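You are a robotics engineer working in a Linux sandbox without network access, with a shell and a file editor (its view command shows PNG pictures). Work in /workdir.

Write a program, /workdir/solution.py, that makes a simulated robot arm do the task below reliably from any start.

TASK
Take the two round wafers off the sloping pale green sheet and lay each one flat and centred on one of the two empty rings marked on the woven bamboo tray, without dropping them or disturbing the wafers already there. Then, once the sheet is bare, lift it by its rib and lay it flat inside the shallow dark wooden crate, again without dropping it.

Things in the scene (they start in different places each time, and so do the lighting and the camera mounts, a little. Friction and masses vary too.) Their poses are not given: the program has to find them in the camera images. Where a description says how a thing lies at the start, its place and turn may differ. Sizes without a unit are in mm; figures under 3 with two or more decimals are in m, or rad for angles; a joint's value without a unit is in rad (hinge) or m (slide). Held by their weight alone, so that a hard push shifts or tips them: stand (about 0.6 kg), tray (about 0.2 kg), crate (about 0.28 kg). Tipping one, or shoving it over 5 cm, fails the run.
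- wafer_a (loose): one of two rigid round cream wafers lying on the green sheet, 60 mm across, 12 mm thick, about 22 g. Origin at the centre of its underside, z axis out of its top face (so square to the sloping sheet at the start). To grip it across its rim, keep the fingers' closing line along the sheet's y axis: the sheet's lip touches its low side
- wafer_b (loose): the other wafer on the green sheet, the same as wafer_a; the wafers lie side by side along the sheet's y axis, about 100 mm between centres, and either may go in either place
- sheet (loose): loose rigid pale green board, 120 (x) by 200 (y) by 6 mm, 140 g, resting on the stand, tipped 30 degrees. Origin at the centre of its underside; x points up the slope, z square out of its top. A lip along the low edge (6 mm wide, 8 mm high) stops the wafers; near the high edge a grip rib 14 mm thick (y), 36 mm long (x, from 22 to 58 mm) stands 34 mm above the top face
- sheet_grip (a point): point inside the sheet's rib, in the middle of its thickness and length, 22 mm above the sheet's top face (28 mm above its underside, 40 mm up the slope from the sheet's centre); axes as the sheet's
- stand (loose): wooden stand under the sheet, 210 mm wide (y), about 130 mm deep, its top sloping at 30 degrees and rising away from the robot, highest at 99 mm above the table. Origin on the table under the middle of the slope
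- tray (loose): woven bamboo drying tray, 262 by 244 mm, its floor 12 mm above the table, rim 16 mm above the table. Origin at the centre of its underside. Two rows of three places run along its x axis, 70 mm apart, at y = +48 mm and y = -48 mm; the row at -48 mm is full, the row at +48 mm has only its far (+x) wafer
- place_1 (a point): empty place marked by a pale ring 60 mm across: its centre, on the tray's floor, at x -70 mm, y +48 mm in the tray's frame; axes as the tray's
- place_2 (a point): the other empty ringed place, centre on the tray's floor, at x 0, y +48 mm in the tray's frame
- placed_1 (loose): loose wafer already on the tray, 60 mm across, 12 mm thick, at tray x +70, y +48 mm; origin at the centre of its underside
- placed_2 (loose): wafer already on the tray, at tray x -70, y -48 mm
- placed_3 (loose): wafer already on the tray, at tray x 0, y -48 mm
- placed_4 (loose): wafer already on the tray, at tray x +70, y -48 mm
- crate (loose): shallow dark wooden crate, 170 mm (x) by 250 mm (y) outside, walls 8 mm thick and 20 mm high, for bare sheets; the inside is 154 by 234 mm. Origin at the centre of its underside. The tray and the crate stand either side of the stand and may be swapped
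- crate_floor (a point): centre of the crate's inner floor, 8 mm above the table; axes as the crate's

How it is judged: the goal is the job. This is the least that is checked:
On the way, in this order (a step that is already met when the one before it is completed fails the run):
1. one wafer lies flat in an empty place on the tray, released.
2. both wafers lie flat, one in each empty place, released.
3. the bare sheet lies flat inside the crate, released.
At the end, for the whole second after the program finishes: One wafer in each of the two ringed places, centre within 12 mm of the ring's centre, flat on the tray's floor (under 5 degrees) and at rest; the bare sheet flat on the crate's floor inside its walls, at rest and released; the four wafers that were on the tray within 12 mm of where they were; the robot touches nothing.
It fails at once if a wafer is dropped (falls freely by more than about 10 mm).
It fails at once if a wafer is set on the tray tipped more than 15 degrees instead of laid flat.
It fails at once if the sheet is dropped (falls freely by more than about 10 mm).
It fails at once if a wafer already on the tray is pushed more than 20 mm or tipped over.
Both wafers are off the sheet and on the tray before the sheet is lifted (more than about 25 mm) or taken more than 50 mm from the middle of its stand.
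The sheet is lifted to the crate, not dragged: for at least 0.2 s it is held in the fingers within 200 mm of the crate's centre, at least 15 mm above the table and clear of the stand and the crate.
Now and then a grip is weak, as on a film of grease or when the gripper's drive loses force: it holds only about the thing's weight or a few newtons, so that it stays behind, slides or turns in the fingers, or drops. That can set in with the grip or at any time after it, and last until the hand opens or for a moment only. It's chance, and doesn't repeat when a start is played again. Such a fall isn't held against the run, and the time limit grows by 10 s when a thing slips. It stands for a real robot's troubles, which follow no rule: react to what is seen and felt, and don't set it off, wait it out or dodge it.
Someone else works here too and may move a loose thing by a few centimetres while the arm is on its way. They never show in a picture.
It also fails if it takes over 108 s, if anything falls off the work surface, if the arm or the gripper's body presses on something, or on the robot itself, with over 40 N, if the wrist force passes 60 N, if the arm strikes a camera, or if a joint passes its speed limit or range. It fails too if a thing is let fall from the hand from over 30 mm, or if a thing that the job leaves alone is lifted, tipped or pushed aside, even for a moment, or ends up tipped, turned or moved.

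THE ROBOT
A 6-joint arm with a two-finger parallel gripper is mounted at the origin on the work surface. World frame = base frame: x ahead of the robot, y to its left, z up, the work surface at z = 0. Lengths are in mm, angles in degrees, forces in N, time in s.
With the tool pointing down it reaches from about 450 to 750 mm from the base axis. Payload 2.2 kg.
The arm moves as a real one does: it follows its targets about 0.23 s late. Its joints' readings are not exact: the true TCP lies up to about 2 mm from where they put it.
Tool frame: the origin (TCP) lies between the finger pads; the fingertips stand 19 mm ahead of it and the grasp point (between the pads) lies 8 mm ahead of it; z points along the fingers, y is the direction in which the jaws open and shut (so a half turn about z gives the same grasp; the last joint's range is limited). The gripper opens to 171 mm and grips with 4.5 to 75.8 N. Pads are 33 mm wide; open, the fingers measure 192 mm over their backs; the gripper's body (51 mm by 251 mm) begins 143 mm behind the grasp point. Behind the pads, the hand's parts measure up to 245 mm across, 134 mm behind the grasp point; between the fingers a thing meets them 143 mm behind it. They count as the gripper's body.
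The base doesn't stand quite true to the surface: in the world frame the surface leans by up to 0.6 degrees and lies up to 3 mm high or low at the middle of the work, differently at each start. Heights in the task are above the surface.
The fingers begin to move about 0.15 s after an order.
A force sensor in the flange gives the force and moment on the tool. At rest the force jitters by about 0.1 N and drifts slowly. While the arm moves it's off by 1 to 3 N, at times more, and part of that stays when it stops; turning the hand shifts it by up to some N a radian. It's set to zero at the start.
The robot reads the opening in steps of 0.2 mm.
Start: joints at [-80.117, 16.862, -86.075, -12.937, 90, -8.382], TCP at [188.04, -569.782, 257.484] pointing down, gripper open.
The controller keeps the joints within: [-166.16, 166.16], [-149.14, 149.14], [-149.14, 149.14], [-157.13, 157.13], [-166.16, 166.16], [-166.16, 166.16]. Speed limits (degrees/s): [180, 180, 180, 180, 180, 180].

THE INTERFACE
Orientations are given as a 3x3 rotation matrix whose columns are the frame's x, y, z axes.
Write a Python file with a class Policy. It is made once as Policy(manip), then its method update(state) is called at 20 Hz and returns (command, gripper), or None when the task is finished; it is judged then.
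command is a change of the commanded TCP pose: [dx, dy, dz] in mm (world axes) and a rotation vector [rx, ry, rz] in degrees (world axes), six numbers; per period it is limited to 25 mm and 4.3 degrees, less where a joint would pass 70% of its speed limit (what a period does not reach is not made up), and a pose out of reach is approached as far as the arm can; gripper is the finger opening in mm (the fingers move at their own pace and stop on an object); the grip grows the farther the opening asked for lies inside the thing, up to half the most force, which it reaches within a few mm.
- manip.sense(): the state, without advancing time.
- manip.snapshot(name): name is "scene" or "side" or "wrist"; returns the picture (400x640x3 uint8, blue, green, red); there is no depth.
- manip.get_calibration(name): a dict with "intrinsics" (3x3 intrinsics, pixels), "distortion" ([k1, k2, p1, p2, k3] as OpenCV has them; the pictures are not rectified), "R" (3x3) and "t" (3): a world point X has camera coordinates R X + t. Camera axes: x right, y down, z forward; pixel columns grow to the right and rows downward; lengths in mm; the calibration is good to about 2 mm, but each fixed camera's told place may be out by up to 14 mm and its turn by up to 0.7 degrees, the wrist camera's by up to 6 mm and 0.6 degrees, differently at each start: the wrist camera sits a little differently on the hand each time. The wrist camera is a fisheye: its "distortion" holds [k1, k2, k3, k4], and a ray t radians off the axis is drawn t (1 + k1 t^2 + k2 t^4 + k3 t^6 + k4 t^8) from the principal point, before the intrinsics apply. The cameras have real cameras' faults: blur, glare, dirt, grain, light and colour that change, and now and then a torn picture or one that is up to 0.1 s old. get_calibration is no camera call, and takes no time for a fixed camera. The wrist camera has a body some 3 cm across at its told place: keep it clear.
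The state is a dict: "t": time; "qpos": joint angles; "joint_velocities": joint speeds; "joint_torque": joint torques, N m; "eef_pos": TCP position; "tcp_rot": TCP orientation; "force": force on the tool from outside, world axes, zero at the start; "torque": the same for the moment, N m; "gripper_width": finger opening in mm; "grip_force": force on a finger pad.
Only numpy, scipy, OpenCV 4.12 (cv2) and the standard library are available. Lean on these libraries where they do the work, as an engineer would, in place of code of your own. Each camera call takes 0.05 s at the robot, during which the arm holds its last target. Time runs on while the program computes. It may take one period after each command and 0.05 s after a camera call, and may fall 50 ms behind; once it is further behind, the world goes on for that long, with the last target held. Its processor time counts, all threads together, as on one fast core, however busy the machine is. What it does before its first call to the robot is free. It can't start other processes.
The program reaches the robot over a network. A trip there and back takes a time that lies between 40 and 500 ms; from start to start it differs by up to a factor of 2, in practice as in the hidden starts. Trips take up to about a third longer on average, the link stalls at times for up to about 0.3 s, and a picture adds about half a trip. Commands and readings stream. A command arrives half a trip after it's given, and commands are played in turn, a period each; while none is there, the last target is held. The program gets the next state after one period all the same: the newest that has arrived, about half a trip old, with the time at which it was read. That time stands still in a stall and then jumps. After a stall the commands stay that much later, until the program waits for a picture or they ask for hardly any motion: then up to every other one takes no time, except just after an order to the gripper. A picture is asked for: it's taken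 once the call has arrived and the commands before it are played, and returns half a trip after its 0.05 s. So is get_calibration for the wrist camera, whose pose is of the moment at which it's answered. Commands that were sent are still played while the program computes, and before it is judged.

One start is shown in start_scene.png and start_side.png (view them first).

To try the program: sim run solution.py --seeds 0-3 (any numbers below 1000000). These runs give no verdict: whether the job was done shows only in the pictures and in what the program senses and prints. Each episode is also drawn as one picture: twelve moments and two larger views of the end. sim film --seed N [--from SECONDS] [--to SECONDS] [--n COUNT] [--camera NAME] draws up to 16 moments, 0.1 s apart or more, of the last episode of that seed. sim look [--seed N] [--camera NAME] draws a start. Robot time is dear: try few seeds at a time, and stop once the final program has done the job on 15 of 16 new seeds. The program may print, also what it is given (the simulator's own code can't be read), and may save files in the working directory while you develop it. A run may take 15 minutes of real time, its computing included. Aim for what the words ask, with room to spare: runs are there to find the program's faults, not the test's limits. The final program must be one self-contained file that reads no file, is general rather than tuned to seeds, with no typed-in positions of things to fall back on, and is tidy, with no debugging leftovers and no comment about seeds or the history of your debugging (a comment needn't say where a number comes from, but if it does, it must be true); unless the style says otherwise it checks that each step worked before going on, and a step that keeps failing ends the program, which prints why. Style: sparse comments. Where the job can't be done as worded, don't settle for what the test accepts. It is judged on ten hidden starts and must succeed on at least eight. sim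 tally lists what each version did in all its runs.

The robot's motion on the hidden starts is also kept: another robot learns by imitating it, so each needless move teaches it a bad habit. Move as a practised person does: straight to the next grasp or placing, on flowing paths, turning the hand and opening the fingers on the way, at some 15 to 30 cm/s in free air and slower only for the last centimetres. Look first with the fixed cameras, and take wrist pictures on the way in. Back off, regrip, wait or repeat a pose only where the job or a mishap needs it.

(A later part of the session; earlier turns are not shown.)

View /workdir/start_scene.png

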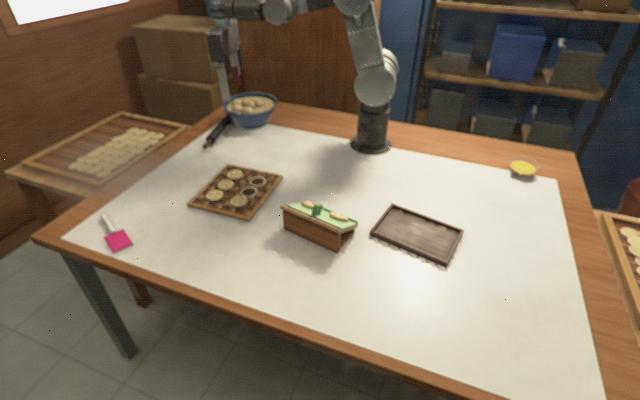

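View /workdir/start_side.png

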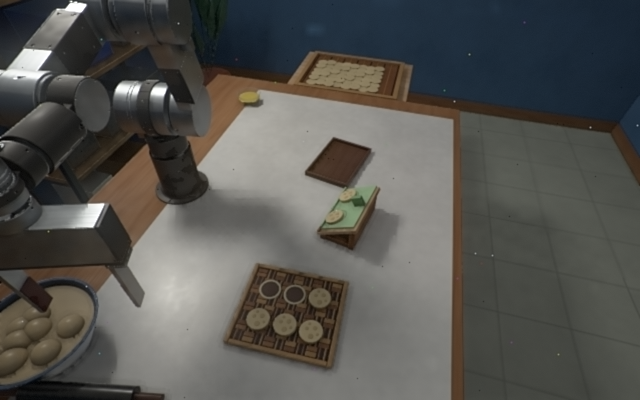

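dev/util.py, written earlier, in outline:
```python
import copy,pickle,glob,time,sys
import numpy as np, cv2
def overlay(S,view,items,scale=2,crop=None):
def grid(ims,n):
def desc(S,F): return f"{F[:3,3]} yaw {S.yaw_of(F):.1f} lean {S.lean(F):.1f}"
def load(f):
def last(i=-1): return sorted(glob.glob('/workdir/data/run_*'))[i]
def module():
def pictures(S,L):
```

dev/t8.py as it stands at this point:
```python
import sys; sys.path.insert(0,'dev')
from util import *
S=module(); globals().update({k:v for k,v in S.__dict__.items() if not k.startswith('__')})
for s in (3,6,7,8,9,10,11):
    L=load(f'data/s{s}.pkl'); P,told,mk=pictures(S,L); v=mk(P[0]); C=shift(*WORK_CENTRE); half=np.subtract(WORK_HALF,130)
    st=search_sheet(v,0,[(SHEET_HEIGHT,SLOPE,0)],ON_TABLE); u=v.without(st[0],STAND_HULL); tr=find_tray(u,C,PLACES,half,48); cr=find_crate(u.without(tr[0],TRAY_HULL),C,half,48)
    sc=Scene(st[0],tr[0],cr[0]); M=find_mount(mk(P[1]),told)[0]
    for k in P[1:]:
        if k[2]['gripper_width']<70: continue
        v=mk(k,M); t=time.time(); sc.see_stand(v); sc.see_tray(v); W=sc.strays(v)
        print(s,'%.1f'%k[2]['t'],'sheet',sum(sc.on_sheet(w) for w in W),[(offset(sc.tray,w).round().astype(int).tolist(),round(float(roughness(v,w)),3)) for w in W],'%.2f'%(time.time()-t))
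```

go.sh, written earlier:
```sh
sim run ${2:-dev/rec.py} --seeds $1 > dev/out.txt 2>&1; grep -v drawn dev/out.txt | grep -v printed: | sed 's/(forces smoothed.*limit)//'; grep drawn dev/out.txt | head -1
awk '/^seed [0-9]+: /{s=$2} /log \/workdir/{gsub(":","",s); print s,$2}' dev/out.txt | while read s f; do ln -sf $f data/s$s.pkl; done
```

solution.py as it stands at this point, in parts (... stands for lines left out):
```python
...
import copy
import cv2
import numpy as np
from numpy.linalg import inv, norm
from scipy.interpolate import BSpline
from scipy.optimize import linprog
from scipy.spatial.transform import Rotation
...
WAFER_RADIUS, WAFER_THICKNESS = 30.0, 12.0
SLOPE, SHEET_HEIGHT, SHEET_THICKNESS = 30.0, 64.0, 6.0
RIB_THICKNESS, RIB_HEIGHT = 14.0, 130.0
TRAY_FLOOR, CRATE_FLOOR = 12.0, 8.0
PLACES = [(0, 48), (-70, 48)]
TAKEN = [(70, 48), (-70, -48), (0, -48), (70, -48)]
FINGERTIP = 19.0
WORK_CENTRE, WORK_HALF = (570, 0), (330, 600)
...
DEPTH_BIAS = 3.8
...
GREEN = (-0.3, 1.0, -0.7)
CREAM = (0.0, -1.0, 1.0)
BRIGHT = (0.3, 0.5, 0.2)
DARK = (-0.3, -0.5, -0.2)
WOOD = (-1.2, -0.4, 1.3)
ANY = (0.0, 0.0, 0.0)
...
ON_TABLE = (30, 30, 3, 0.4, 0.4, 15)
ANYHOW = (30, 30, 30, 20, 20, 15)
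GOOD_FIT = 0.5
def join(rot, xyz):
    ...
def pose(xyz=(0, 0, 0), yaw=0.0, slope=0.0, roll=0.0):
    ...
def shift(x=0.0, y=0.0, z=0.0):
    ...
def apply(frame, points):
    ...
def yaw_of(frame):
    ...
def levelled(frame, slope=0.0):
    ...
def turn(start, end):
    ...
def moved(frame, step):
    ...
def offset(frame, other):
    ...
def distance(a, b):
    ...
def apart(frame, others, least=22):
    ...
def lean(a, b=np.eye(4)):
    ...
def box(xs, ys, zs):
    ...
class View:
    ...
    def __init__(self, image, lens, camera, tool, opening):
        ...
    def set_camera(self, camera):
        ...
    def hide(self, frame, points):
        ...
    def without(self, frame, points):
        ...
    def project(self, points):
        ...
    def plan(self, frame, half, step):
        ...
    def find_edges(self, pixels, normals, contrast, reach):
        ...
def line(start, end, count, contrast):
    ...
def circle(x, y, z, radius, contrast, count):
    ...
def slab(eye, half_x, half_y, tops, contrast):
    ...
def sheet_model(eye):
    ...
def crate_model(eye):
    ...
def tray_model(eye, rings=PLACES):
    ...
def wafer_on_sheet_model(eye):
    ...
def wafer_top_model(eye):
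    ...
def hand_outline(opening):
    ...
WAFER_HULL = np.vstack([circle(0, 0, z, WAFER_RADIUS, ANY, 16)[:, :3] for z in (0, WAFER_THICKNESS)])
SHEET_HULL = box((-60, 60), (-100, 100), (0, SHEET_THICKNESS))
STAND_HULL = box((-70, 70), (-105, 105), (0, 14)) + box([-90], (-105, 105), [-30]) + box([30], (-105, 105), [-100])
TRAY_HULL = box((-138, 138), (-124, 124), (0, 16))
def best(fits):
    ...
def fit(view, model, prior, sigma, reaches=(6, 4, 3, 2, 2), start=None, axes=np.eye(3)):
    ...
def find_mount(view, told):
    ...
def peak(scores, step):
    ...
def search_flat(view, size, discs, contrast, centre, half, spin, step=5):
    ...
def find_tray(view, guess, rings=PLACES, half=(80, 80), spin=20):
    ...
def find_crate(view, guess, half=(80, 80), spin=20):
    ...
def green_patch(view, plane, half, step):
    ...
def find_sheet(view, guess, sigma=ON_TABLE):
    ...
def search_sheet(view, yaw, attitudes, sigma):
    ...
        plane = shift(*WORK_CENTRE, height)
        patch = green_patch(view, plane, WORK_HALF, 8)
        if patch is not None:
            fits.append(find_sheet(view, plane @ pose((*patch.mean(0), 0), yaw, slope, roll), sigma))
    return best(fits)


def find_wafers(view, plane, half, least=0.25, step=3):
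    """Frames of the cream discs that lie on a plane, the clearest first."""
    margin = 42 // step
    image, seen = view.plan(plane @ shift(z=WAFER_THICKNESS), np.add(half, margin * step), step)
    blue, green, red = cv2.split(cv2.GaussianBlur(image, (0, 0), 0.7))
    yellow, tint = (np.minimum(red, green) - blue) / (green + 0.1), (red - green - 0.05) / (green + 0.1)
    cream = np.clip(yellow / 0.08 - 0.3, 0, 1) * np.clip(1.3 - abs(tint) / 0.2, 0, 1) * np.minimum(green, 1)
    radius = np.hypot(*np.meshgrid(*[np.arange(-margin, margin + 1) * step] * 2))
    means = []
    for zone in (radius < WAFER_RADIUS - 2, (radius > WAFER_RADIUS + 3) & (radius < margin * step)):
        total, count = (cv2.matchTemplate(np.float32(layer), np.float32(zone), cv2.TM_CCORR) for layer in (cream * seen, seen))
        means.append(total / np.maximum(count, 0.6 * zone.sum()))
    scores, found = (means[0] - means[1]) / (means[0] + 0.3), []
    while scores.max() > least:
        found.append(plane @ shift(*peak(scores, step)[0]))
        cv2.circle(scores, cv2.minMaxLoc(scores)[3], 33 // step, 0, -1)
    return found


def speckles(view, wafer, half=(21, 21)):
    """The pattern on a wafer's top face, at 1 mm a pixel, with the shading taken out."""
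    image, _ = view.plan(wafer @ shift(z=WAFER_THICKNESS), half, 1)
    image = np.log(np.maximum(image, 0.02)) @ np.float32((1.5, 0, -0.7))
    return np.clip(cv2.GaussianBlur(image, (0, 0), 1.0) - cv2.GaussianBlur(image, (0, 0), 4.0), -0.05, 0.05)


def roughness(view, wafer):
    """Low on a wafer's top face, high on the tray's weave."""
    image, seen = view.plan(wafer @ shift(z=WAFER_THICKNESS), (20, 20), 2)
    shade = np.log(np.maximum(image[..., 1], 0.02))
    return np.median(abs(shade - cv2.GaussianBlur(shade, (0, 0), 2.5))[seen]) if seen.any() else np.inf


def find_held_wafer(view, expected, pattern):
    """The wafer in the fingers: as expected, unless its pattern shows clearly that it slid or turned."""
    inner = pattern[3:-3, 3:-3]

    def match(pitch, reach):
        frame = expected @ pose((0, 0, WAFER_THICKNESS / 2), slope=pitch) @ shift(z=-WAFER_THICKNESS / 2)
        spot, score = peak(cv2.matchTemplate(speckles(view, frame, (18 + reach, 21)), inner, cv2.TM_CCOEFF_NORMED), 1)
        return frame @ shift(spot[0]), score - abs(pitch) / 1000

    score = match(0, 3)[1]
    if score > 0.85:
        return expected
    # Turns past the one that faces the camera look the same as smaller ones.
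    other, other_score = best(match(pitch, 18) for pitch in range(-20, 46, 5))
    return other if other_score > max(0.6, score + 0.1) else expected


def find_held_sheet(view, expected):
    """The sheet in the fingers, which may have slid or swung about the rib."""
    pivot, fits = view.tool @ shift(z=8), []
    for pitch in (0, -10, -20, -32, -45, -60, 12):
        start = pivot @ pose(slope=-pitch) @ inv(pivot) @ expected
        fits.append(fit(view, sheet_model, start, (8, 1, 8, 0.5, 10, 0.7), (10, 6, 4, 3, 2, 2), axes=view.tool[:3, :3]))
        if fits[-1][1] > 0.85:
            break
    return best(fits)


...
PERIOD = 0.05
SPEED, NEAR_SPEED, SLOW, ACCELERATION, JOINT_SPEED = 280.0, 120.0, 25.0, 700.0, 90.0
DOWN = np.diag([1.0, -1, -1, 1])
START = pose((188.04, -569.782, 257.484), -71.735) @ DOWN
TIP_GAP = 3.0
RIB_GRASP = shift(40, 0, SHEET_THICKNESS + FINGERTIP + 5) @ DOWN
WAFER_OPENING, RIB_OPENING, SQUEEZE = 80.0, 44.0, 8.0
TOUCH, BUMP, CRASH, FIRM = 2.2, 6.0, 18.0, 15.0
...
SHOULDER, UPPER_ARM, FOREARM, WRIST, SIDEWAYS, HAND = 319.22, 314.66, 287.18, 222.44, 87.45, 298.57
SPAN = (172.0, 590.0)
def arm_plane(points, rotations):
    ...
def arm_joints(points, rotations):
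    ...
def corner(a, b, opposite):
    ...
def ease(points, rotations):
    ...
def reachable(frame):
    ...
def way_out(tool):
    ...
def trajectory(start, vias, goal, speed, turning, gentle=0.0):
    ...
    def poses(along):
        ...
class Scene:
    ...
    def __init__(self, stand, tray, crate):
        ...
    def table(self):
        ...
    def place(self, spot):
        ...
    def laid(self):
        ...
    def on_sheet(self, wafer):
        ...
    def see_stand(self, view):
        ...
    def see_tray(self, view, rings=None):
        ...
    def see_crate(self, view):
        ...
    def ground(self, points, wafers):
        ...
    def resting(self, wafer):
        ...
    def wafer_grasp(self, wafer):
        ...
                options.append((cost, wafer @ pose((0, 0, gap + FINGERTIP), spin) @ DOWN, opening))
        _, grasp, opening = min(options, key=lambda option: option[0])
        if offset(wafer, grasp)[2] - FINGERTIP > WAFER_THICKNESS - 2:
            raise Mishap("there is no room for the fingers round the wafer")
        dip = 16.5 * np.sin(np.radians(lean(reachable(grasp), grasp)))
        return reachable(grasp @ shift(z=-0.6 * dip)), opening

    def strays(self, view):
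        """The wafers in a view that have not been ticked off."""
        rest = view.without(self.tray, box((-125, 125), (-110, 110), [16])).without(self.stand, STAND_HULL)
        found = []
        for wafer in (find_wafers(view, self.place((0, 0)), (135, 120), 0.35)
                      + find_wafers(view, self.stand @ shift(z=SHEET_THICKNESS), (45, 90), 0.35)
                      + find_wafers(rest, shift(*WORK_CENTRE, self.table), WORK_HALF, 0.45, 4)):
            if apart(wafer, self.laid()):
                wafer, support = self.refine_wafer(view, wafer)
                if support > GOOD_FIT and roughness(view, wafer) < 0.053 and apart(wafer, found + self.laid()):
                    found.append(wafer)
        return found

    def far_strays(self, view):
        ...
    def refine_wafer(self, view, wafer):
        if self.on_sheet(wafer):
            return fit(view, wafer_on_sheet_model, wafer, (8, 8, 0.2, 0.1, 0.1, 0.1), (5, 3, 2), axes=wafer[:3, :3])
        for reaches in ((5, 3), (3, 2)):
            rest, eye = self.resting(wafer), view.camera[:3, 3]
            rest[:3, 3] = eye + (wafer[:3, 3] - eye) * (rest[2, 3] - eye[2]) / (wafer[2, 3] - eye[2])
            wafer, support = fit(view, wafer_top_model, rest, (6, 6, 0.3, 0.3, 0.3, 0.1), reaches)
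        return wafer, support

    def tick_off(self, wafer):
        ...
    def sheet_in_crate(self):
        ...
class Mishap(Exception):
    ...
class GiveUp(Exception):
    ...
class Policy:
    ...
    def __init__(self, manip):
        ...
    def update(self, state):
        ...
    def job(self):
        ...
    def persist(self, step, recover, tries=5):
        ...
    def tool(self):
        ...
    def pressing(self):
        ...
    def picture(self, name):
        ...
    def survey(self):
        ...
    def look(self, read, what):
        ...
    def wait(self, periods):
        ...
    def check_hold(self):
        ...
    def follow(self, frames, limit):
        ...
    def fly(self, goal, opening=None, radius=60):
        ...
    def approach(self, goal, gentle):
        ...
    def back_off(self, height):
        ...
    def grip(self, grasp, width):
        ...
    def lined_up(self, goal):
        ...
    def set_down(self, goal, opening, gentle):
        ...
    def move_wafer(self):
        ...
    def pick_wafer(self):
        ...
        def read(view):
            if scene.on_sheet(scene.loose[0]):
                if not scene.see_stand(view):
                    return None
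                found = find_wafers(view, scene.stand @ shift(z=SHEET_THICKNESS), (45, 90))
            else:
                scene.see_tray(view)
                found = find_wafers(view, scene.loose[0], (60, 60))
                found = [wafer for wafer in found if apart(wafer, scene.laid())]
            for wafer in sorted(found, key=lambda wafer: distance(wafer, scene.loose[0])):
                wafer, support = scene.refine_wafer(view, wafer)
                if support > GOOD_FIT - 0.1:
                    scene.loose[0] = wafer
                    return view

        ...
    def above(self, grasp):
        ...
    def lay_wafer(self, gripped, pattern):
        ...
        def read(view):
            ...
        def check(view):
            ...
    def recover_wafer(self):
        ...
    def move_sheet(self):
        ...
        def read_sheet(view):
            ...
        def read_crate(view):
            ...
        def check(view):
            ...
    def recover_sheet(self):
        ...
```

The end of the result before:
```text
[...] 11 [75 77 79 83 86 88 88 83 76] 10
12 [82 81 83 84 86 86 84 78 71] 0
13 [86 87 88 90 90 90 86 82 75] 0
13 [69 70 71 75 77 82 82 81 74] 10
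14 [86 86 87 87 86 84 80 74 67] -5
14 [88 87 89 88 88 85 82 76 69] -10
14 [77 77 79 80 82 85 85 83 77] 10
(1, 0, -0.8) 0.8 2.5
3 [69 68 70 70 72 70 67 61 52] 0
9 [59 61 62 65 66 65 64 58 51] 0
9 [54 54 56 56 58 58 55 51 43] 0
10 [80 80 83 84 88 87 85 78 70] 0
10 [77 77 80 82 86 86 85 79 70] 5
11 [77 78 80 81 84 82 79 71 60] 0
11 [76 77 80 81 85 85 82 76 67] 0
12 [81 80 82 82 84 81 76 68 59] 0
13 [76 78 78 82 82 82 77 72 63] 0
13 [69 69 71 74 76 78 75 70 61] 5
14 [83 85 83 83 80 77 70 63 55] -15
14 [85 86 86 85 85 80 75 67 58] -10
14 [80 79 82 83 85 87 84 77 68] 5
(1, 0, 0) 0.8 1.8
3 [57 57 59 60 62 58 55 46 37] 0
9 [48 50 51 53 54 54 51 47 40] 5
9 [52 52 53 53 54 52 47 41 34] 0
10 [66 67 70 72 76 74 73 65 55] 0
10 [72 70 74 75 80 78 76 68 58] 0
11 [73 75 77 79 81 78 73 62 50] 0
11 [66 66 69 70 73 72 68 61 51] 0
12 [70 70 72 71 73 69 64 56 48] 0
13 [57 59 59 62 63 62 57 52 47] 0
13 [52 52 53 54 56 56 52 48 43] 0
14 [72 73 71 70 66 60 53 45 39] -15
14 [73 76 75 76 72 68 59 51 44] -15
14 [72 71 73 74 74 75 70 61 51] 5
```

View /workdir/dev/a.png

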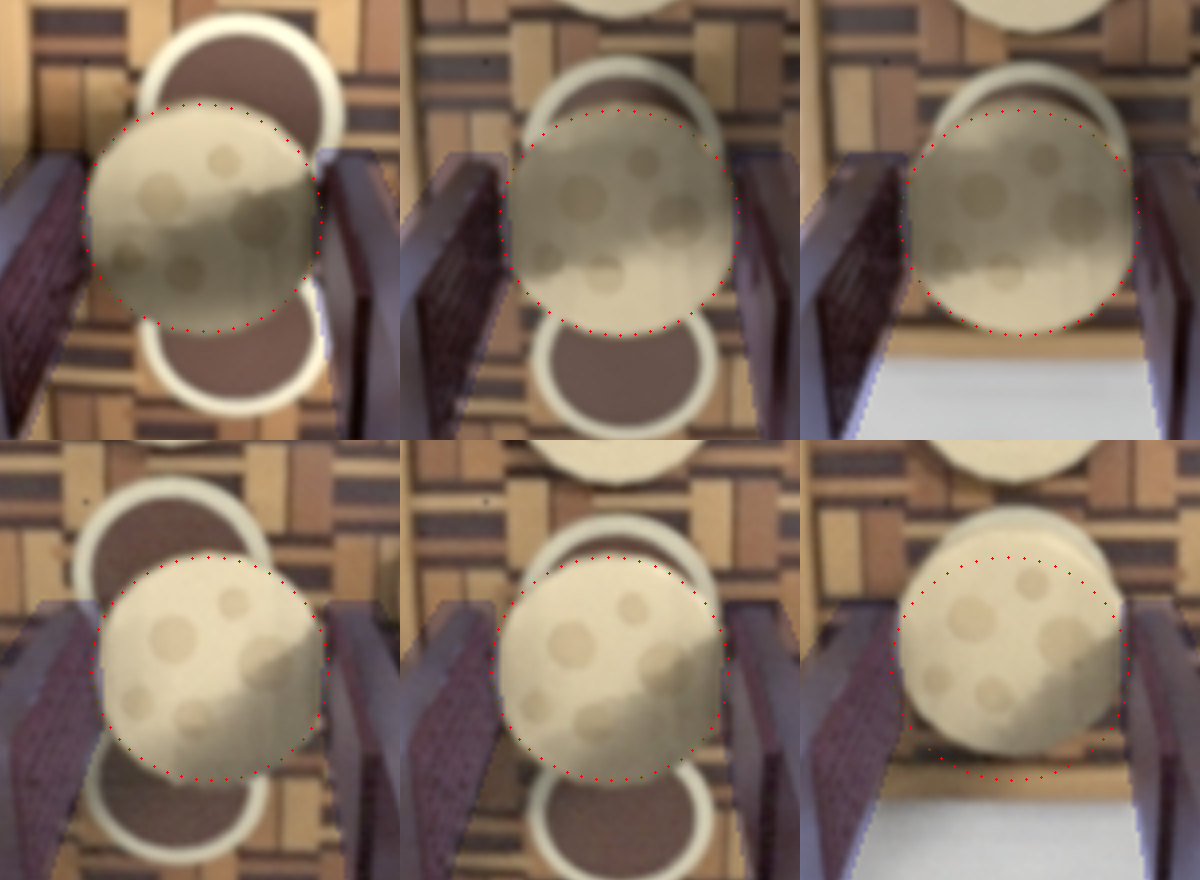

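```bash
cd /workdir; python3 - <<'E'
s=open('solution.py').read()
def R(a,b):
    global s
    assert s.count(a)==1,a
    s=s.replace(a,b)
a=s.index("def speckles"); b=s.index("def roughness")
s=s[:a]+'''def speckles(view, wafer, half=(25, 25)):
    """The pattern on a wafer's top face, at 1 mm a pixel, with the shading taken out."""
    blue = np.log(np.maximum(view.plan(wafer @ shift(z=WAFER_THICKNESS), half, 1)[0][..., 0], 0.02))
    return np.clip(cv2.GaussianBlur(blue, (0, 0), 0.8) - cv2.GaussianBlur(blue, (0, 0), 1.8), -0.015, 0.015)


'''+s[b:]
a=s.index("def find_held_wafer"); b=s.index("def find_held_sheet")
s=s[:a]+'''def find_held_wafer(view, expected, pattern):
    """The wafer in the fingers: as expected, unless its pattern shows clearly that it slid or turned."""
    inner = pattern[3:-3, 3:-3]
    disc = cv2.circle(np.zeros_like(inner), (22, 22), 25, 1, -1)

    def match(pitch, reach):
        frame = expected @ pose((0, 0, WAFER_THICKNESS / 2), slope=pitch) @ shift(z=-WAFER_THICKNESS / 2)
        scores = cv2.matchTemplate(speckles(view, frame, (22 + reach, 25)), inner, cv2.TM_CCOEFF_NORMED, mask=disc)
        spot, score = peak(np.nan_to_num(scores, posinf=0, neginf=0), 1)
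        return frame @ shift(spot[0]), score

    # Turns past the one that faces the camera look the same as smaller ones.
    other, score = best(match(pitch, 16) for pitch in range(-20, 41, 5))
    return other if score > max(0.5, match(0, 3)[1] + 0.045) else expected


'''+s[b:]
open('solution.py','w').write(s)
E
cat > dev/t12.py <<'E'
exec(open('dev/t11.py').read().split("ims=[]")[0]); 
for s,v0,w0,v1,e in C:
    t=time.time(); f=find_held_wafer(V(v1),e,speckles(V(v0),w0)); print(s,offset(e,f),turn(np.eye(4),inv(e)@f),round(time.time()-t,3))
E
python3 dev/t12.py
(echo "TW=[(-25,0,4),(18,0,3),(24,0,5)]"; cat dev/twist.py) > dev/tw_b.py; bash dev/go.sh 16 dev/tw_b.py
mk(){ (echo "PLAN=$2"; cat dev/inject.py) > dev/inj_$1.py; }
mk e "[(1,345,3,6),(3,300,3,6),(5,110,4,6)]"; bash dev/go.sh 15 dev/inj_e.py; python3 dev/replay.py data/s15.pkl
```

```text
3 [0. 0. 0.] [-0. -0. -0.] 0.184
9 [0. 0. 0.] [-0.  0. -0.] 0.174
9 [-0.  0. -0.] [0. 0. 0.] 0.171
10 [ 0.  0. -0.] [-0.  0.  0.] 0.173
10 [-0.  0.  0.] [ 0. -0.  0.] 0.173
11 [-0.  0. -0.] [ 0. -0. -0.] 0.173
11 [0. 0. 0.] [ 0. -0. -0.] 0.174
12 [ 0. -0.  0.] [-0. -0.  0.] 0.172
13 [0. 0. 0.] [ 0. -0.  0.] 0.17
13 [0. 0. 0.] [-0.  0.  0.] 0.17
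14 [-2.52  0.    0.46] [-0. 15.  0.] 0.172
14 [0. 0. 0.] [0. 0. 0.] 0.174
14 [7.5  0.   0.63] [-0. -5.  0.] 0.171
seed 16: ran (44.51 s, 0.8 s of it while the program computed)
  peaks : {'wrist_N': 17.58, 'joint_speed': 0.5}; upsets: ['crate was moved 20 mm at 38.8 s']
    log /workdir/data/run_1799221883.98_e5fc.pkl
    7.0 s: the fingers got no hold
    13.0 s: it slipped out of the fingers
    19.9 s: the wafer has moved in the fingers
    21.6 s: the wafer has moved in the fingers
    done: both wafers are in their rings and the sheet is in the crate
1 run
seed 16 drawn, picture: /workdir/pics/film_21_16.png
seed 15: ran (35.46 s, 1.34 s of it while the program computed)
  peaks : {'wrist_N': 7.03, 'joint_speed': 0.5}
    log /workdir/data/run_1799221945.38_45b3.pkl
    inject 7.5 (1, 345, 3, 6)
    9.2 s: it slipped out of the fingers
    25.4 s: the wafer is nowhere in sight
    27.6 s: the wafer is nowhere in sight
    29.7 s: the wafer is nowhere in sight
    31.8 s: the wafer is nowhere in sight
    33.9 s: the wafer is nowhere in sight
    stopped: move_wafer failed 5 times
1 run
seed 15 drawn, picture: /workdir/pics/film_22_15.png
side 0.5 qd 0.2
    find_sheet       [608.5   10.67  63.73] yaw -11.7 lean 30.0 s 0.77 14ms
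    find_tray        [497.03 375.6   -0.72] yaw -4.5 lean 0.1 s 0.87 45ms
    find_crate       [ 543.97 -354.62   -6.85] yaw 9.7 lean 0.4 s 1.00 32ms
wrist 4.2 qd 2.9
    mount [-1.03  5.54  1.12] 0.91
    find_sheet       [609.51   8.87  64.14] yaw -12.2 lean 30.0 s 0.99 13ms
    wafer            [-25.07 -46.27   5.99] yaw 0.0 lean 0.0 s 0.88 0ms
wrist 9.2 qd 2.4
  >> 9.2 s: it slipped out of the fingers
wrist 10.9 qd 0.2
    find_sheet       [607.65   4.78  67.22] yaw -11.7 lean 30.0 s 0.90 11ms
    find_tray        [498.32 373.35   1.52] yaw -4.6 lean 0.2 s 0.88 67ms
    wafer            [-24.4   59.96   5.99] yaw 0.0 lean 0.0 s 0.90 0ms
side 11.4 qd 0.1
    find_tray        [497.19 374.28   0.37] yaw -4.5 lean 0.1 s 0.84 67ms
scene 11.7 qd 0.0
    find_tray        [492.25 377.04  -6.74] yaw -4.1 lean 0.5 s 0.78 65ms
wrist 14.3 qd 1.3
    find_sheet       [608.71   9.38  64.65] yaw -12.0 lean 30.0 s 1.00 12ms
    wafer            [-25.    55.33   5.99] yaw -0.0 lean 0.0 s 0.92 0ms
wrist 18.8 qd 0.9
    find_held_wafer  [501.98 420.19  60.27] yaw -4.6 lean 0.2 s -1.00 165ms
    find_tray        [498.32 374.18   0.87] yaw -4.7 lean 0.2 s 0.82 66ms
wrist 21.1 qd 0.3
    find_tray        [497.65 373.6    1.96] yaw -4.7 lean 0.1 s 0.77 66ms
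    wafer            [ 1.77 48.83 12.02] yaw 0.0 lean 0.0 s 0.92 0ms
wrist 22.9 qd 0.1
    find_sheet       [607.66   4.65  67.36] yaw -11.8 lean 30.0 s 0.87 11ms
    find_tray        [498.42 373.36   1.54] yaw -4.6 lean 0.2 s 0.86 65ms
side 23.3 qd 0.1
    find_tray        [497.21 374.49   0.22] yaw -4.6 lean 0.1 s 0.88 66ms
scene 23.7 qd 0.1
    find_tray        [492.2  377.05  -6.85] yaw -4.1 lean 0.5 s 0.81 64ms
  >> 25.4 s: the wafer is nowhere in sight
wrist 26.5 qd 0.1
    find_sheet       [610.71   5.52  65.66] yaw -11.9 lean 30.0 s 1.00 13ms
    find_tray        [500.61 371.78   0.02] yaw -4.5 lean 0.2 s 0.89 65ms
side 26.9 qd 0.0
    find_tray        [497.01 375.67  -0.72] yaw -4.5 lean 0.1 s 0.90 68ms
scene 27.3 qd 0.1
    find_tray        [490.59 377.31  -8.13] yaw -4.2 lean 0.4 s 0.83 67ms
  >> 27.6 s: the wafer is nowhere in sight
wrist 28.7 qd 0.1
    find_sheet       [610.75   5.53  65.22] yaw -11.9 lean 30.0 s 0.99 12ms
    find_tray        [500.58 371.88  -0.15] yaw -4.5 lean 0.2 s 0.89 64ms
side 29.1 qd 0.0
    find_tray        [497.05 375.86  -0.86] yaw -4.5 lean 0.1 s 0.90 65ms
scene 29.4 qd 0.1
    find_tray        [490.5  377.37  -8.26] yaw -4.2 lean 0.4 s 0.83 65ms
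  >> 29.7 s: the wafer is nowhere in sight
wrist 30.8 qd 0.1
    find_sheet       [610.77   5.51  65.15] yaw -11.9 lean 30.0 s 0.99 11ms
    find_tray        [500.57 371.9   -0.19] yaw -4.5 lean 0.2 s 0.89 65ms
side 31.2 qd 0.1
    find_tray        [496.98 375.94  -0.88] yaw -4.5 lean 0.1 s 0.90 67ms
scene 31.6 qd 0.1
    find_tray        [490.34 377.33  -8.37] yaw -4.2 lean 0.4 s 0.83 74ms
  >> 31.8 s: the wafer is nowhere in sight
wrist 32.9 qd 0.1
    find_sheet       [610.76   5.49  65.15] yaw -11.9 lean 30.0 s 0.99 12ms
    find_tray        [500.56 371.89  -0.2 ] yaw -4.5 lean 0.2 s 0.89 64ms
side 33.3 qd 0.1
    find_tray        [496.99 375.85  -0.87] yaw -4.5 lean 0.1 s 0.90 66ms
scene 33.7 qd 0.1
    find_tray        [490.4  377.33  -8.39] yaw -4.2 lean 0.4 s 0.83 67ms
  >> 33.9 s: the wafer is nowhere in sight
  >> stopped: move_wafer failed 5 times
```

View /workdir/pics/film_22_15.png

View /workdir/pics/film_21_16.png

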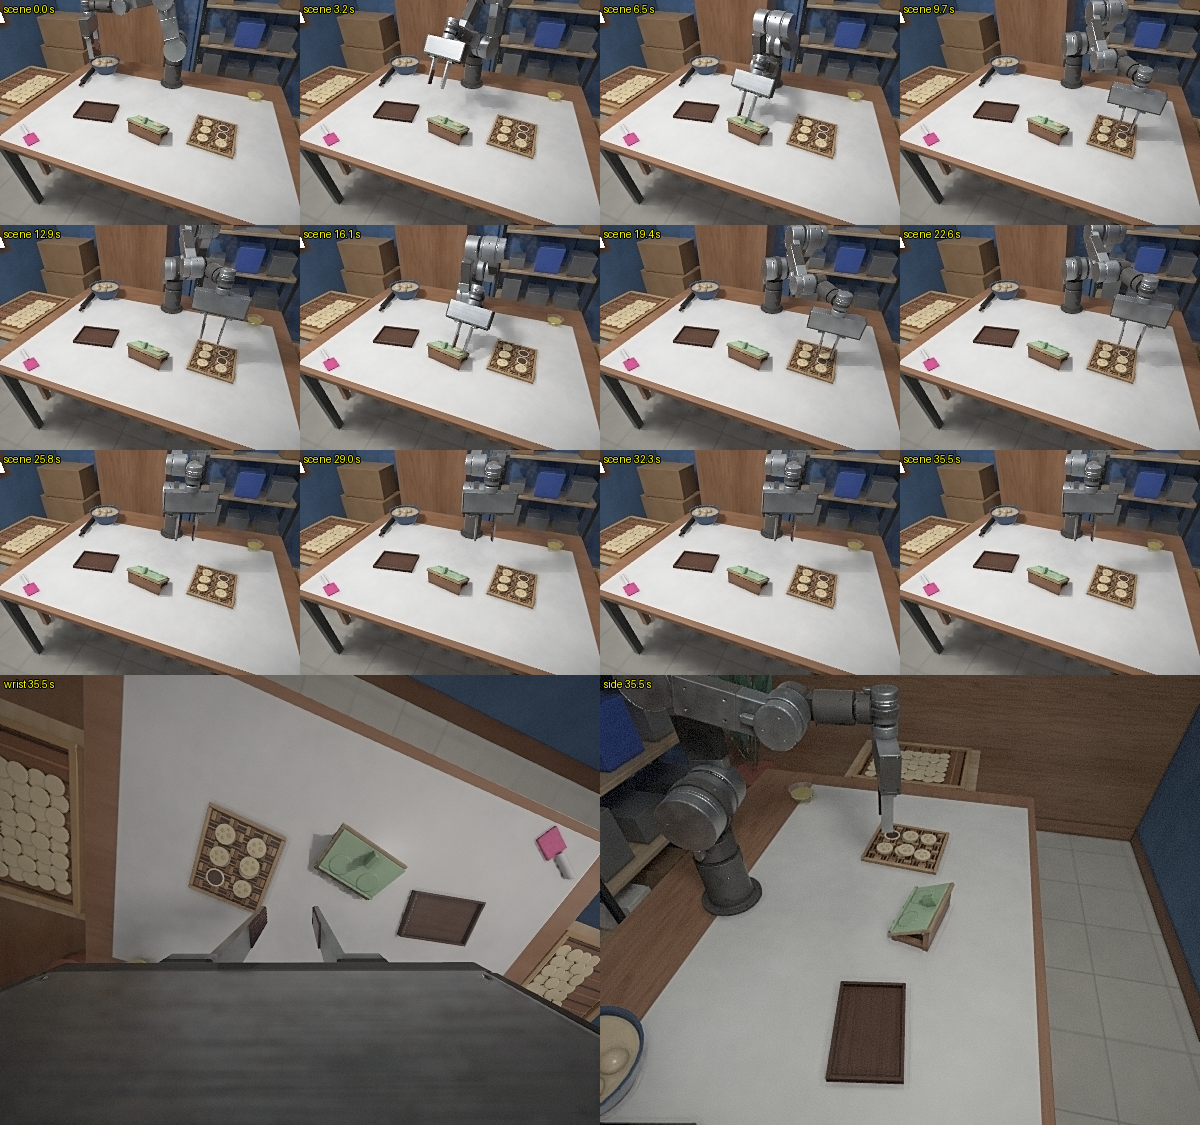

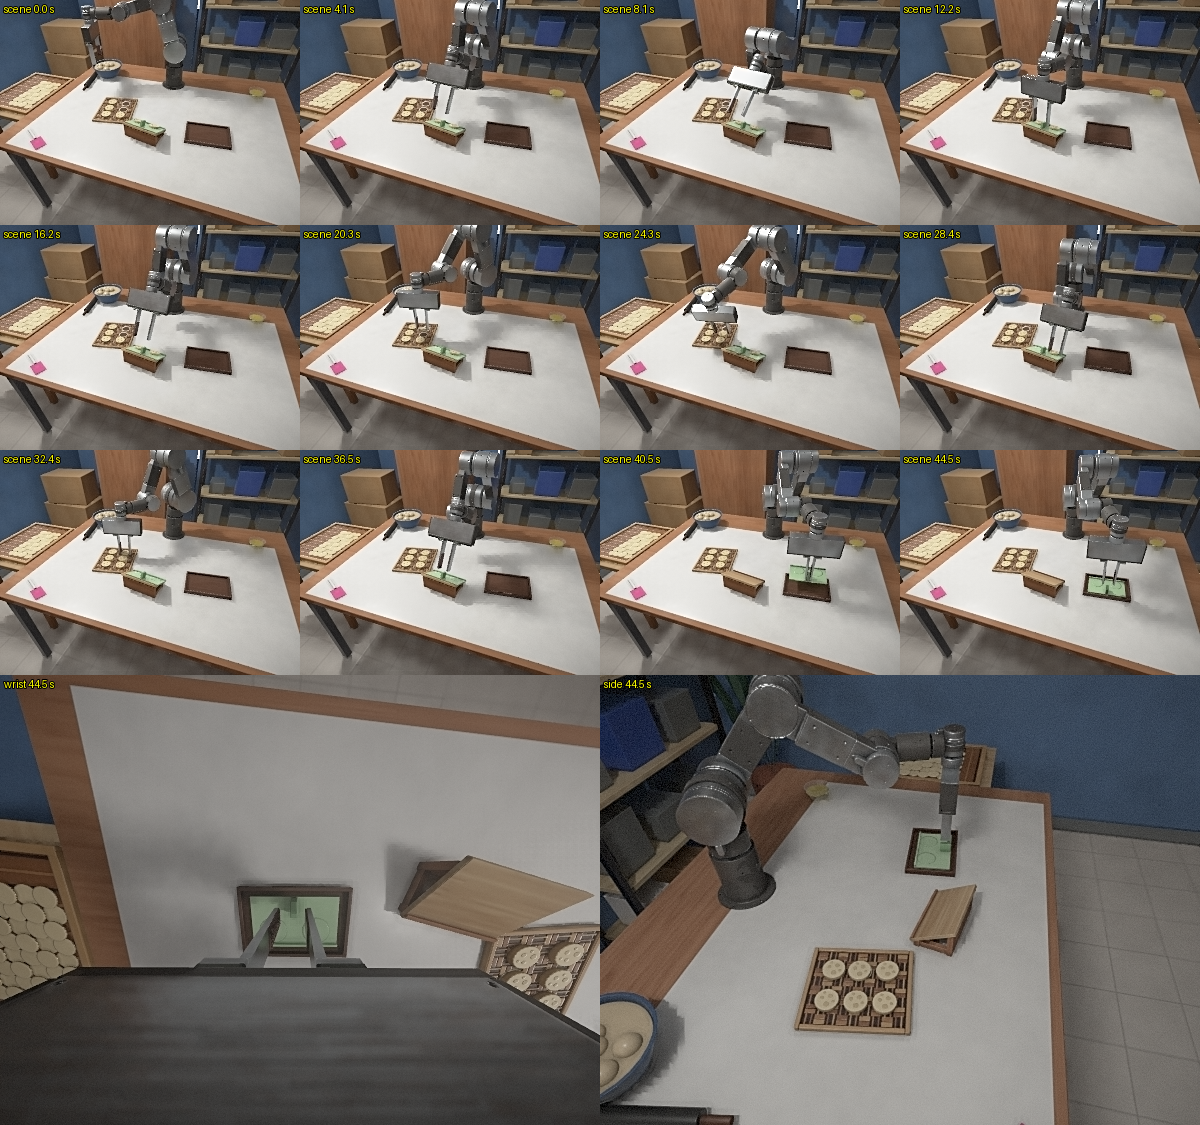

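```bash
cd /workdir; python3 - <<'E'
s=open('solution.py').read()
def R(a,b):
    global s
    assert s.count(a)==1,a
    s=s.replace(a,b)
R('''def find_wafers(view, plane, half, least=0.25, step=3):
    """Frames of the cream discs that lie on a plane, the clearest first."""
''','''def find_wafers(view, plane, half, least=0.25, share=0.6, step=3):
    """Frames of the cream discs that lie on a plane and show about the given share, the clearest first."""
''')
R("0.6 * zone.sum()","share * zone.sum()")
R('''        rest = view.without(self.tray, box((-125, 125), (-110, 110), [16])).without(self.stand, STAND_HULL)
''','''        unexplained = self.without_laid(view)
        rest = unexplained.without(self.tray, box((-125, 125), (-110, 110), [16])).without(self.stand, STAND_HULL)
''')
R('''find_wafers(view, self.place((0, 0)), (135, 120), 0.35)''','''find_wafers(unexplained, self.place((0, 0)), (135, 120), 0.3, 0.2)''')
R("WORK_HALF, 0.45, 4)):","WORK_HALF, 0.45, step=4)):")
R('''            if apart(wafer, self.laid()):
                wafer, support = self.refine_wafer(view, wafer)
                if support > GOOD_FIT and roughness(view, wafer) < 0.053 and apart(wafer, found + self.laid()):
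                    found.append(wafer)
''','''            wafer, support = self.refine_wafer(view, wafer)
            if support > GOOD_FIT and roughness(view, wafer) < 0.053 and apart(wafer, found):
                found.append(wafer)
''')
R('''    def strays(''','''    def without_laid(self, view):
        """A view with the wafers in their places masked out; one that fell on top of them still shows in part."""
        for wafer in self.laid():
            view = view.without(wafer, WAFER_HULL)
        return view

    def strays(''')
R('''                found = find_wafers(view, scene.loose[0], (60, 60))
                found = [wafer for wafer in found if apart(wafer, scene.laid())]
''','''                found = find_wafers(scene.without_laid(view), scene.loose[0], (60, 60), share=0.2) + scene.loose[:1]
''')
R("            for wafer in sorted(found, key=lambda wafer: distance(wafer, scene.loose[0])):\n","            for wafer in found:\n")
R("                found = find_wafers(view, scene.stand @ shift(z=SHEET_THICKNESS), (45, 90))\n","                found = find_wafers(view, scene.stand @ shift(z=SHEET_THICKNESS), (45, 90))\n                found.sort(key=lambda wafer: distance(wafer, scene.loose[0]))\n")
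R("for reaches in ((5, 3), (3, 2)):","for reaches in ((6, 4), (3, 2)):")
R('''    # Turns past the one that faces the camera look the same as smaller ones.
    other, score = best(match(pitch, 16) for pitch in range(-20, 41, 5))
    return other if score > max(0.5, match(0, 3)[1] + 0.045) else expected
''','''    # Turns past the one that faces the camera look the same as smaller ones.
    other, score = best(match(pitch, 12) for pitch in (-17, -10, 0, 8, 16, 24, 32))
    return other if score > max(0.5, match(0, 3)[1] + 0.04) else expected
''')
open('solution.py','w').write(s)
E
python3 dev/t12.py | tail -5
cat > dev/t13.py <<'E'
import sys; sys.path.insert(0,'dev')
from util import *
S=module(); globals().update({k:v for k,v in S.__dict__.items() if not k.startswith('__')})
L=load('data/s15.pkl'); P,told,mk=pictures(S,L); M=find_mount(mk(P[1]),told)[0]; ims=[]
sc=Scene(pose((609.5,8.9,64),-12,30),pose((498,373,1),-4.6),pose((544,-354,0),9.7))
for k in P[2:]:
    if k[0]!='wrist' or k[2]['gripper_width']<70 or k[2]['t']>27: continue
    if k[2]['t']>20: sc.free=[PLACES[1]]
    v=mk(k,M); sc.see_tray(v); c=find_wafers(sc.without_laid(v),sc.place((0,0)),(135,120),.2,.2)
    print(round(k[2]['t'],1),[(offset(sc.tray,w),offset(sc.tray,r[0]),round(r[1],2),round(float(roughness(v,r[0])),3)) for w in c for r in [sc.refine_wafer(v,w)]])
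    W=sc.strays(v); print('   ',[offset(sc.tray,w) for w in W]); u=v.project(sc.place((0,-30))[None,:3,3])[0][0].astype(int)
    ims.append(cv2.resize(overlay(S,v,[(wafer_top_model,w) for w in W],4,(max(u[0]-70,0),u[1]-70,u[0]+70,u[1]+70)),(560,560)))
cv2.imwrite('dev/a.png',grid(ims,3))
E
python3 dev/t13.py; python3 dev/t8.py | cut -c1-150 | grep -vE "sheet (1 \[\([^)]*\)\]|2 \[\([^)]*\), \([^)]*\)\]) "
```

View /workdir/dev/a.png

```text
13 [0. 0. 0.] [ 0. -0.  0.] 0.091
13 [0. 0. 0.] [-0.  0.  0.] 0.091
14 [-2.71  0.    0.55] [-0. 17.  0.] 0.094
14 [0. 0. 0.] [0. 0. 0.] 0.093
14 [ 6.  0. -0.] [ 0. -0.  0.] 0.092
10.9 [(array([ 12., -57.,  12.]), array([ 11.45, -51.58,  23.99]), np.float64(0.92), 0.021), (array([-105.,  -99.,   12.]), array([-99.25, -87.  ,  20.05]), np.float64(0.46), 0.195), (array([ 45., -60.,  12.]), array([ 49.64, -60.23,  24.01]), np.float64(0.4), 0.081), (array([117.,  96.,  12.]), array([114.47,  95.56,  16.  ]), np.float64(0.5), 0.116), (array([108., -99.,  12.]), array([108.19, -92.13,  16.  ]), np.float64(0.42), 0.161), (array([117., -54.,  12.]), array([118.07, -48.48,  19.17]), np.float64(0.42), 0.11), (array([ 87., 111.,  12.]), array([ 95.85, 103.51,  15.2 ]), np.float64(0.54), 0.128), (array([-42., 120.,  12.]), array([-43.86, 121.53,  16.  ]), np.float64(0.42), 0.079), (array([117.,  51.,  12.]), array([117.16,  49.87,  19.6 ]), np.float64(0.33), 0.129), (array([-42., -63.,  12.]), array([-40.47, -67.61,  24.  ]), np.float64(0.29), 0.078), (array([15., 93., 12.]), array([20.22, 97.21, 14.7 ]), np.float64(0.4), 0.155), (array([  72., -105.,   12.]), array([  70.18, -102.34,   15.39]), np.float64(0.5), 0.108), (array([-114.,   99.,   12.]), array([-107.32,   94.82,   16.01]), np.float64(0.42), 0.13), (array([-63., -99.,  12.]), array([-60.08, -98.42,  20.14]), np.float64(0.4), 0.101)]
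    [array([ 11.45, -51.58,  23.99]), array([ 123.03, -300.15,   56.59])]
14.3 [(array([ 108., -120.,   12.]), array([ 105.46, -120.79,   16.  ]), np.float64(0.5), 0.151), (array([63.,  3., 12.]), array([ 63.56, -11.24,  20.36]), np.float64(0.46), 0.087), (array([87., 96., 12.]), array([93.59, 77.04, 20.36]), np.float64(0.67), 0.065), (array([120.,  99.,  12.]), array([114.41,  71.92,  19.58]), np.float64(0.46), 0.091)]
    [array([ 122.59, -297.63,   55.25])]
21.1 [(array([  9., -60.,  12.]), array([ 11.63, -51.56,  23.98]), np.float64(0.92), 0.024), (array([ 42., -63.,  12.]), array([ 47.47, -57.54,  24.  ]), np.float64(0.25), 0.091), (array([-60., -96.,  12.]), array([-59.98, -90.3 ,  20.44]), np.float64(0.39), 0.143), (array([111., -90.,  12.]), array([111.95, -91.24,  15.99]), np.float64(0.33), 0.165), (array([114.,  96.,  12.]), array([113.73,  93.27,  15.99]), np.float64(0.38), 0.14), (array([-87.,   9.,  12.]), array([-93.17,   4.55,  12.  ]), np.float64(0.55), 0.129), (array([120., -54.,  12.]), array([116.21, -51.37,  20.  ]), np.float64(0.42), 0.123), (array([21., 96., 12.]), array([26.92, 91.43, 20.13]), np.float64(0.35), 0.218), (array([21., -3., 12.]), array([21.32, -1.95, 21.54]), np.float64(0.31), 0.054), (array([ 15., -93.,  12.]), array([ 17.49, -81.84,  21.33]), np.float64(0.33), 0.137), (array([117.,   0.,  12.]), array([115.91,   0.8 ,  15.01]), np.float64(0.25), 0.158), (array([  69., -102.,   12.]), array([ 69.43, -99.95,  19.69]), np.float64(0.35), 0.086), (array([117.,  51.,  12.]), array([116.61,  47.99,  19.6 ]), np.float64(0.33), 0.132)]
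    [array([ 11.63, -51.56,  23.98])]
22.9 [(array([ 12., -57.,  12.]), array([ 11.32, -51.63,  23.99]), np.float64(0.9), 0.021), (array([ 45., -60.,  12.]), array([ 48.38, -59.87,  24.01]), np.float64(0.29), 0.079), (array([-105.,  -99.,   12.]), array([-98.98, -87.51,  19.98]), np.float64(0.4), 0.194), (array([117.,  96.,  12.]), array([114.25,  95.63,  16.  ]), np.float64(0.4), 0.124), (array([108., -99.,  12.]), array([108.73, -92.3 ,  16.  ]), np.float64(0.42), 0.164), (array([117., -54.,  12.]), array([117.84, -48.21,  19.18]), np.float64(0.38), 0.114), (array([15., 99., 12.]), array([ 16.12, 101.25,  19.69]), np.float64(0.55), 0.104), (array([117.,  51.,  12.]), array([117.63,  51.92,  19.6 ]), np.float64(0.31), 0.121), (array([ 87., 111.,  12.]), array([ 94.75, 104.14,  15.2 ]), np.float64(0.48), 0.135), (array([-39., 120.,  12.]), array([-40.81, 121.3 ,  16.  ]), np.float64(0.32), 0.117), (array([  72., -105.,   12.]), array([  70.03, -102.13,   19.04]), np.float64(0.42), 0.08), (array([-111.,   99.,   12.]), array([-103.12,   96.73,   16.  ]), np.float64(0.25), 0.136), (array([-63., -99.,  12.]), array([-60.59, -98.95,  20.14]), np.float64(0.42), 0.1), (array([-39., -60.,  12.]), array([-38.32, -60.19,  24.  ]), np.float64(0.32), 0.065)]
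    [array([ 11.32, -51.63,  23.99])]
26.5 [(array([ 21., -48.,  12.]), array([ 11.7 , -53.8 ,  24.01]), np.float64(1.0), 0.023), (array([ 54., -45.,  12.]), array([ 54.52, -52.02,  24.  ]), np.float64(0.52), 0.054), (array([ -66., -108.,   12.]), array([ -70.16, -109.68,   15.75]), np.float64(0.56), 0.098), (array([30., 39., 12.]), array([27.72, 32.47, 24.  ]), np.float64(0.54), 0.105), (array([ 111., -114.,   12.]), array([ 106.99, -115.14,   16.  ]), np.float64(0.48), 0.11), (array([-66.,  42.,  12.]), array([-66.95,  40.84,  12.  ]), np.float64(0.98), 0.04), (array([117., 108.,  12.]), array([107.85, 113.53,  16.01]), np.float64(0.46), 0.026), (array([-63.,   0.,  12.]), array([-58.47,  -2.5 ,  18.44]), np.float64(0.38), 0.163), (array([  72., -120.,   12.]), array([  73.99, -112.18,   16.01]), np.float64(0.35), 0.088), (array([-111.,   99.,   12.]), array([-106.56,   84.66,   14.89]), np.float64(0.4), 0.152), (array([123., -63.,  12.]), array([122.87, -64.23,  18.66]), np.float64(0.5), 0.095)]
    [array([ 11.7 , -53.8 ,  24.01])]
3 10.8 sheet 0 [([4, 46, 12], 0.04)] 0.10
3 13.4 sheet 1 [([3, 49, 12], 0.024), ([-72, 59, 12], 0.048), ([-88, 360, 56], 0.034)] 0.12
3 13.8 sheet 1 [([3, 49, 12], 0.024), ([-72, 59, 12], 0.042), ([-89, 361, 57], 0.034)] 0.11
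3 20.5 sheet 0 [([4, 46, 12], 0.029), ([-65, 46, 12], 0.042)] 0.11
6 11.2 sheet 1 [([5, 49, 12], 0.031), ([15, -270, 56], 0.015)] 0.13
6 13.9 sheet 1 [([6, 48, 12], 0.023), ([17, -258, 57], 0.034)] 0.14
6 20.4 sheet 0 [([-62, 51, 12], 0.026), ([5, 50, 12], 0.029)] 0.13
6 22.2 sheet 0 [([-67, 48, 12], 0.021), ([5, 50, 12], 0.025)] 0.12
7 10.3 sheet 0 [([3, 45, 12], 0.028)] 0.12
7 13.3 sheet 1 [([3, 48, 12], 0.022), ([78, 425, 57], 0.032)] 0.11
7 20.3 sheet 0 [([-65, 46, 12], 0.031), ([2, 45, 12], 0.026)] 0.12
8 11.0 sheet 1 [([4, 50, 12], 0.038), ([-5, -237, 52], 0.011)] 0.12
8 13.5 sheet 1 [([3, 49, 12], 0.023), ([1, -225, 61], 0.027)] 0.11
8 13.7 sheet 1 [([3, 49, 12], 0.023), ([1, -225, 62], 0.03)] 0.11
8 20.1 sheet 0 [([3, 50, 12], 0.028), ([-68, 49, 12], 0.037)] 0.12
9 3.9 sheet 2 [([13, 78, 12], 0.038), ([-31, -269, 60], 0.026), ([-42, -373, 59], 0.041)] 0.14
9 11.1 sheet 1 [([4, 48, 12], 0.03), ([-34, -277, 56], 0.014)] 0.16
9 13.8 sheet 1 [([98, 71, 21], 0.05), ([2, 47, 12], 0.019), ([-31, -269, 59], 0.045)] 0.14
9 21.2 sheet 0 [([-65, 48, 12], 0.031), ([2, 48, 12], 0.029)] 0.14
10 15.8 sheet 1 [([-1, 46, 12], 0.028), ([232, 365, 59], 0.015)] 0.10
10 18.7 sheet 1 [([-82, -72, 23], 0.049), ([232, 361, 62], 0.028)] 0.10
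10 23.0 sheet 0 [([-1, 48, 12], 0.027), ([104, 251, -1], 0.021)] 0.11
10 24.8 sheet 0 [([1, 49, 12], 0.024), ([106, 253, 1], 0.026)] 0.11
10 31.0 sheet 0 [([0, 46, 12], 0.028), ([-69, 46, 12], 0.027)] 0.11
11 8.7 sheet 1 [([114, -307, 63], 0.021), ([32, -155, 3], 0.022)] 0.12
11 11.3 sheet 1 [([112, -309, 65], 0.026), ([30, -158, 4], 0.029)] 0.14
11 17.3 sheet 1 [([0, 49, 12], 0.035), ([114, -306, 61], 0.017)] 0.13
11 31.1 sheet 0 [([-71, 48, 12], 0.035), ([0, 49, 12], 0.028)] 0.13
```

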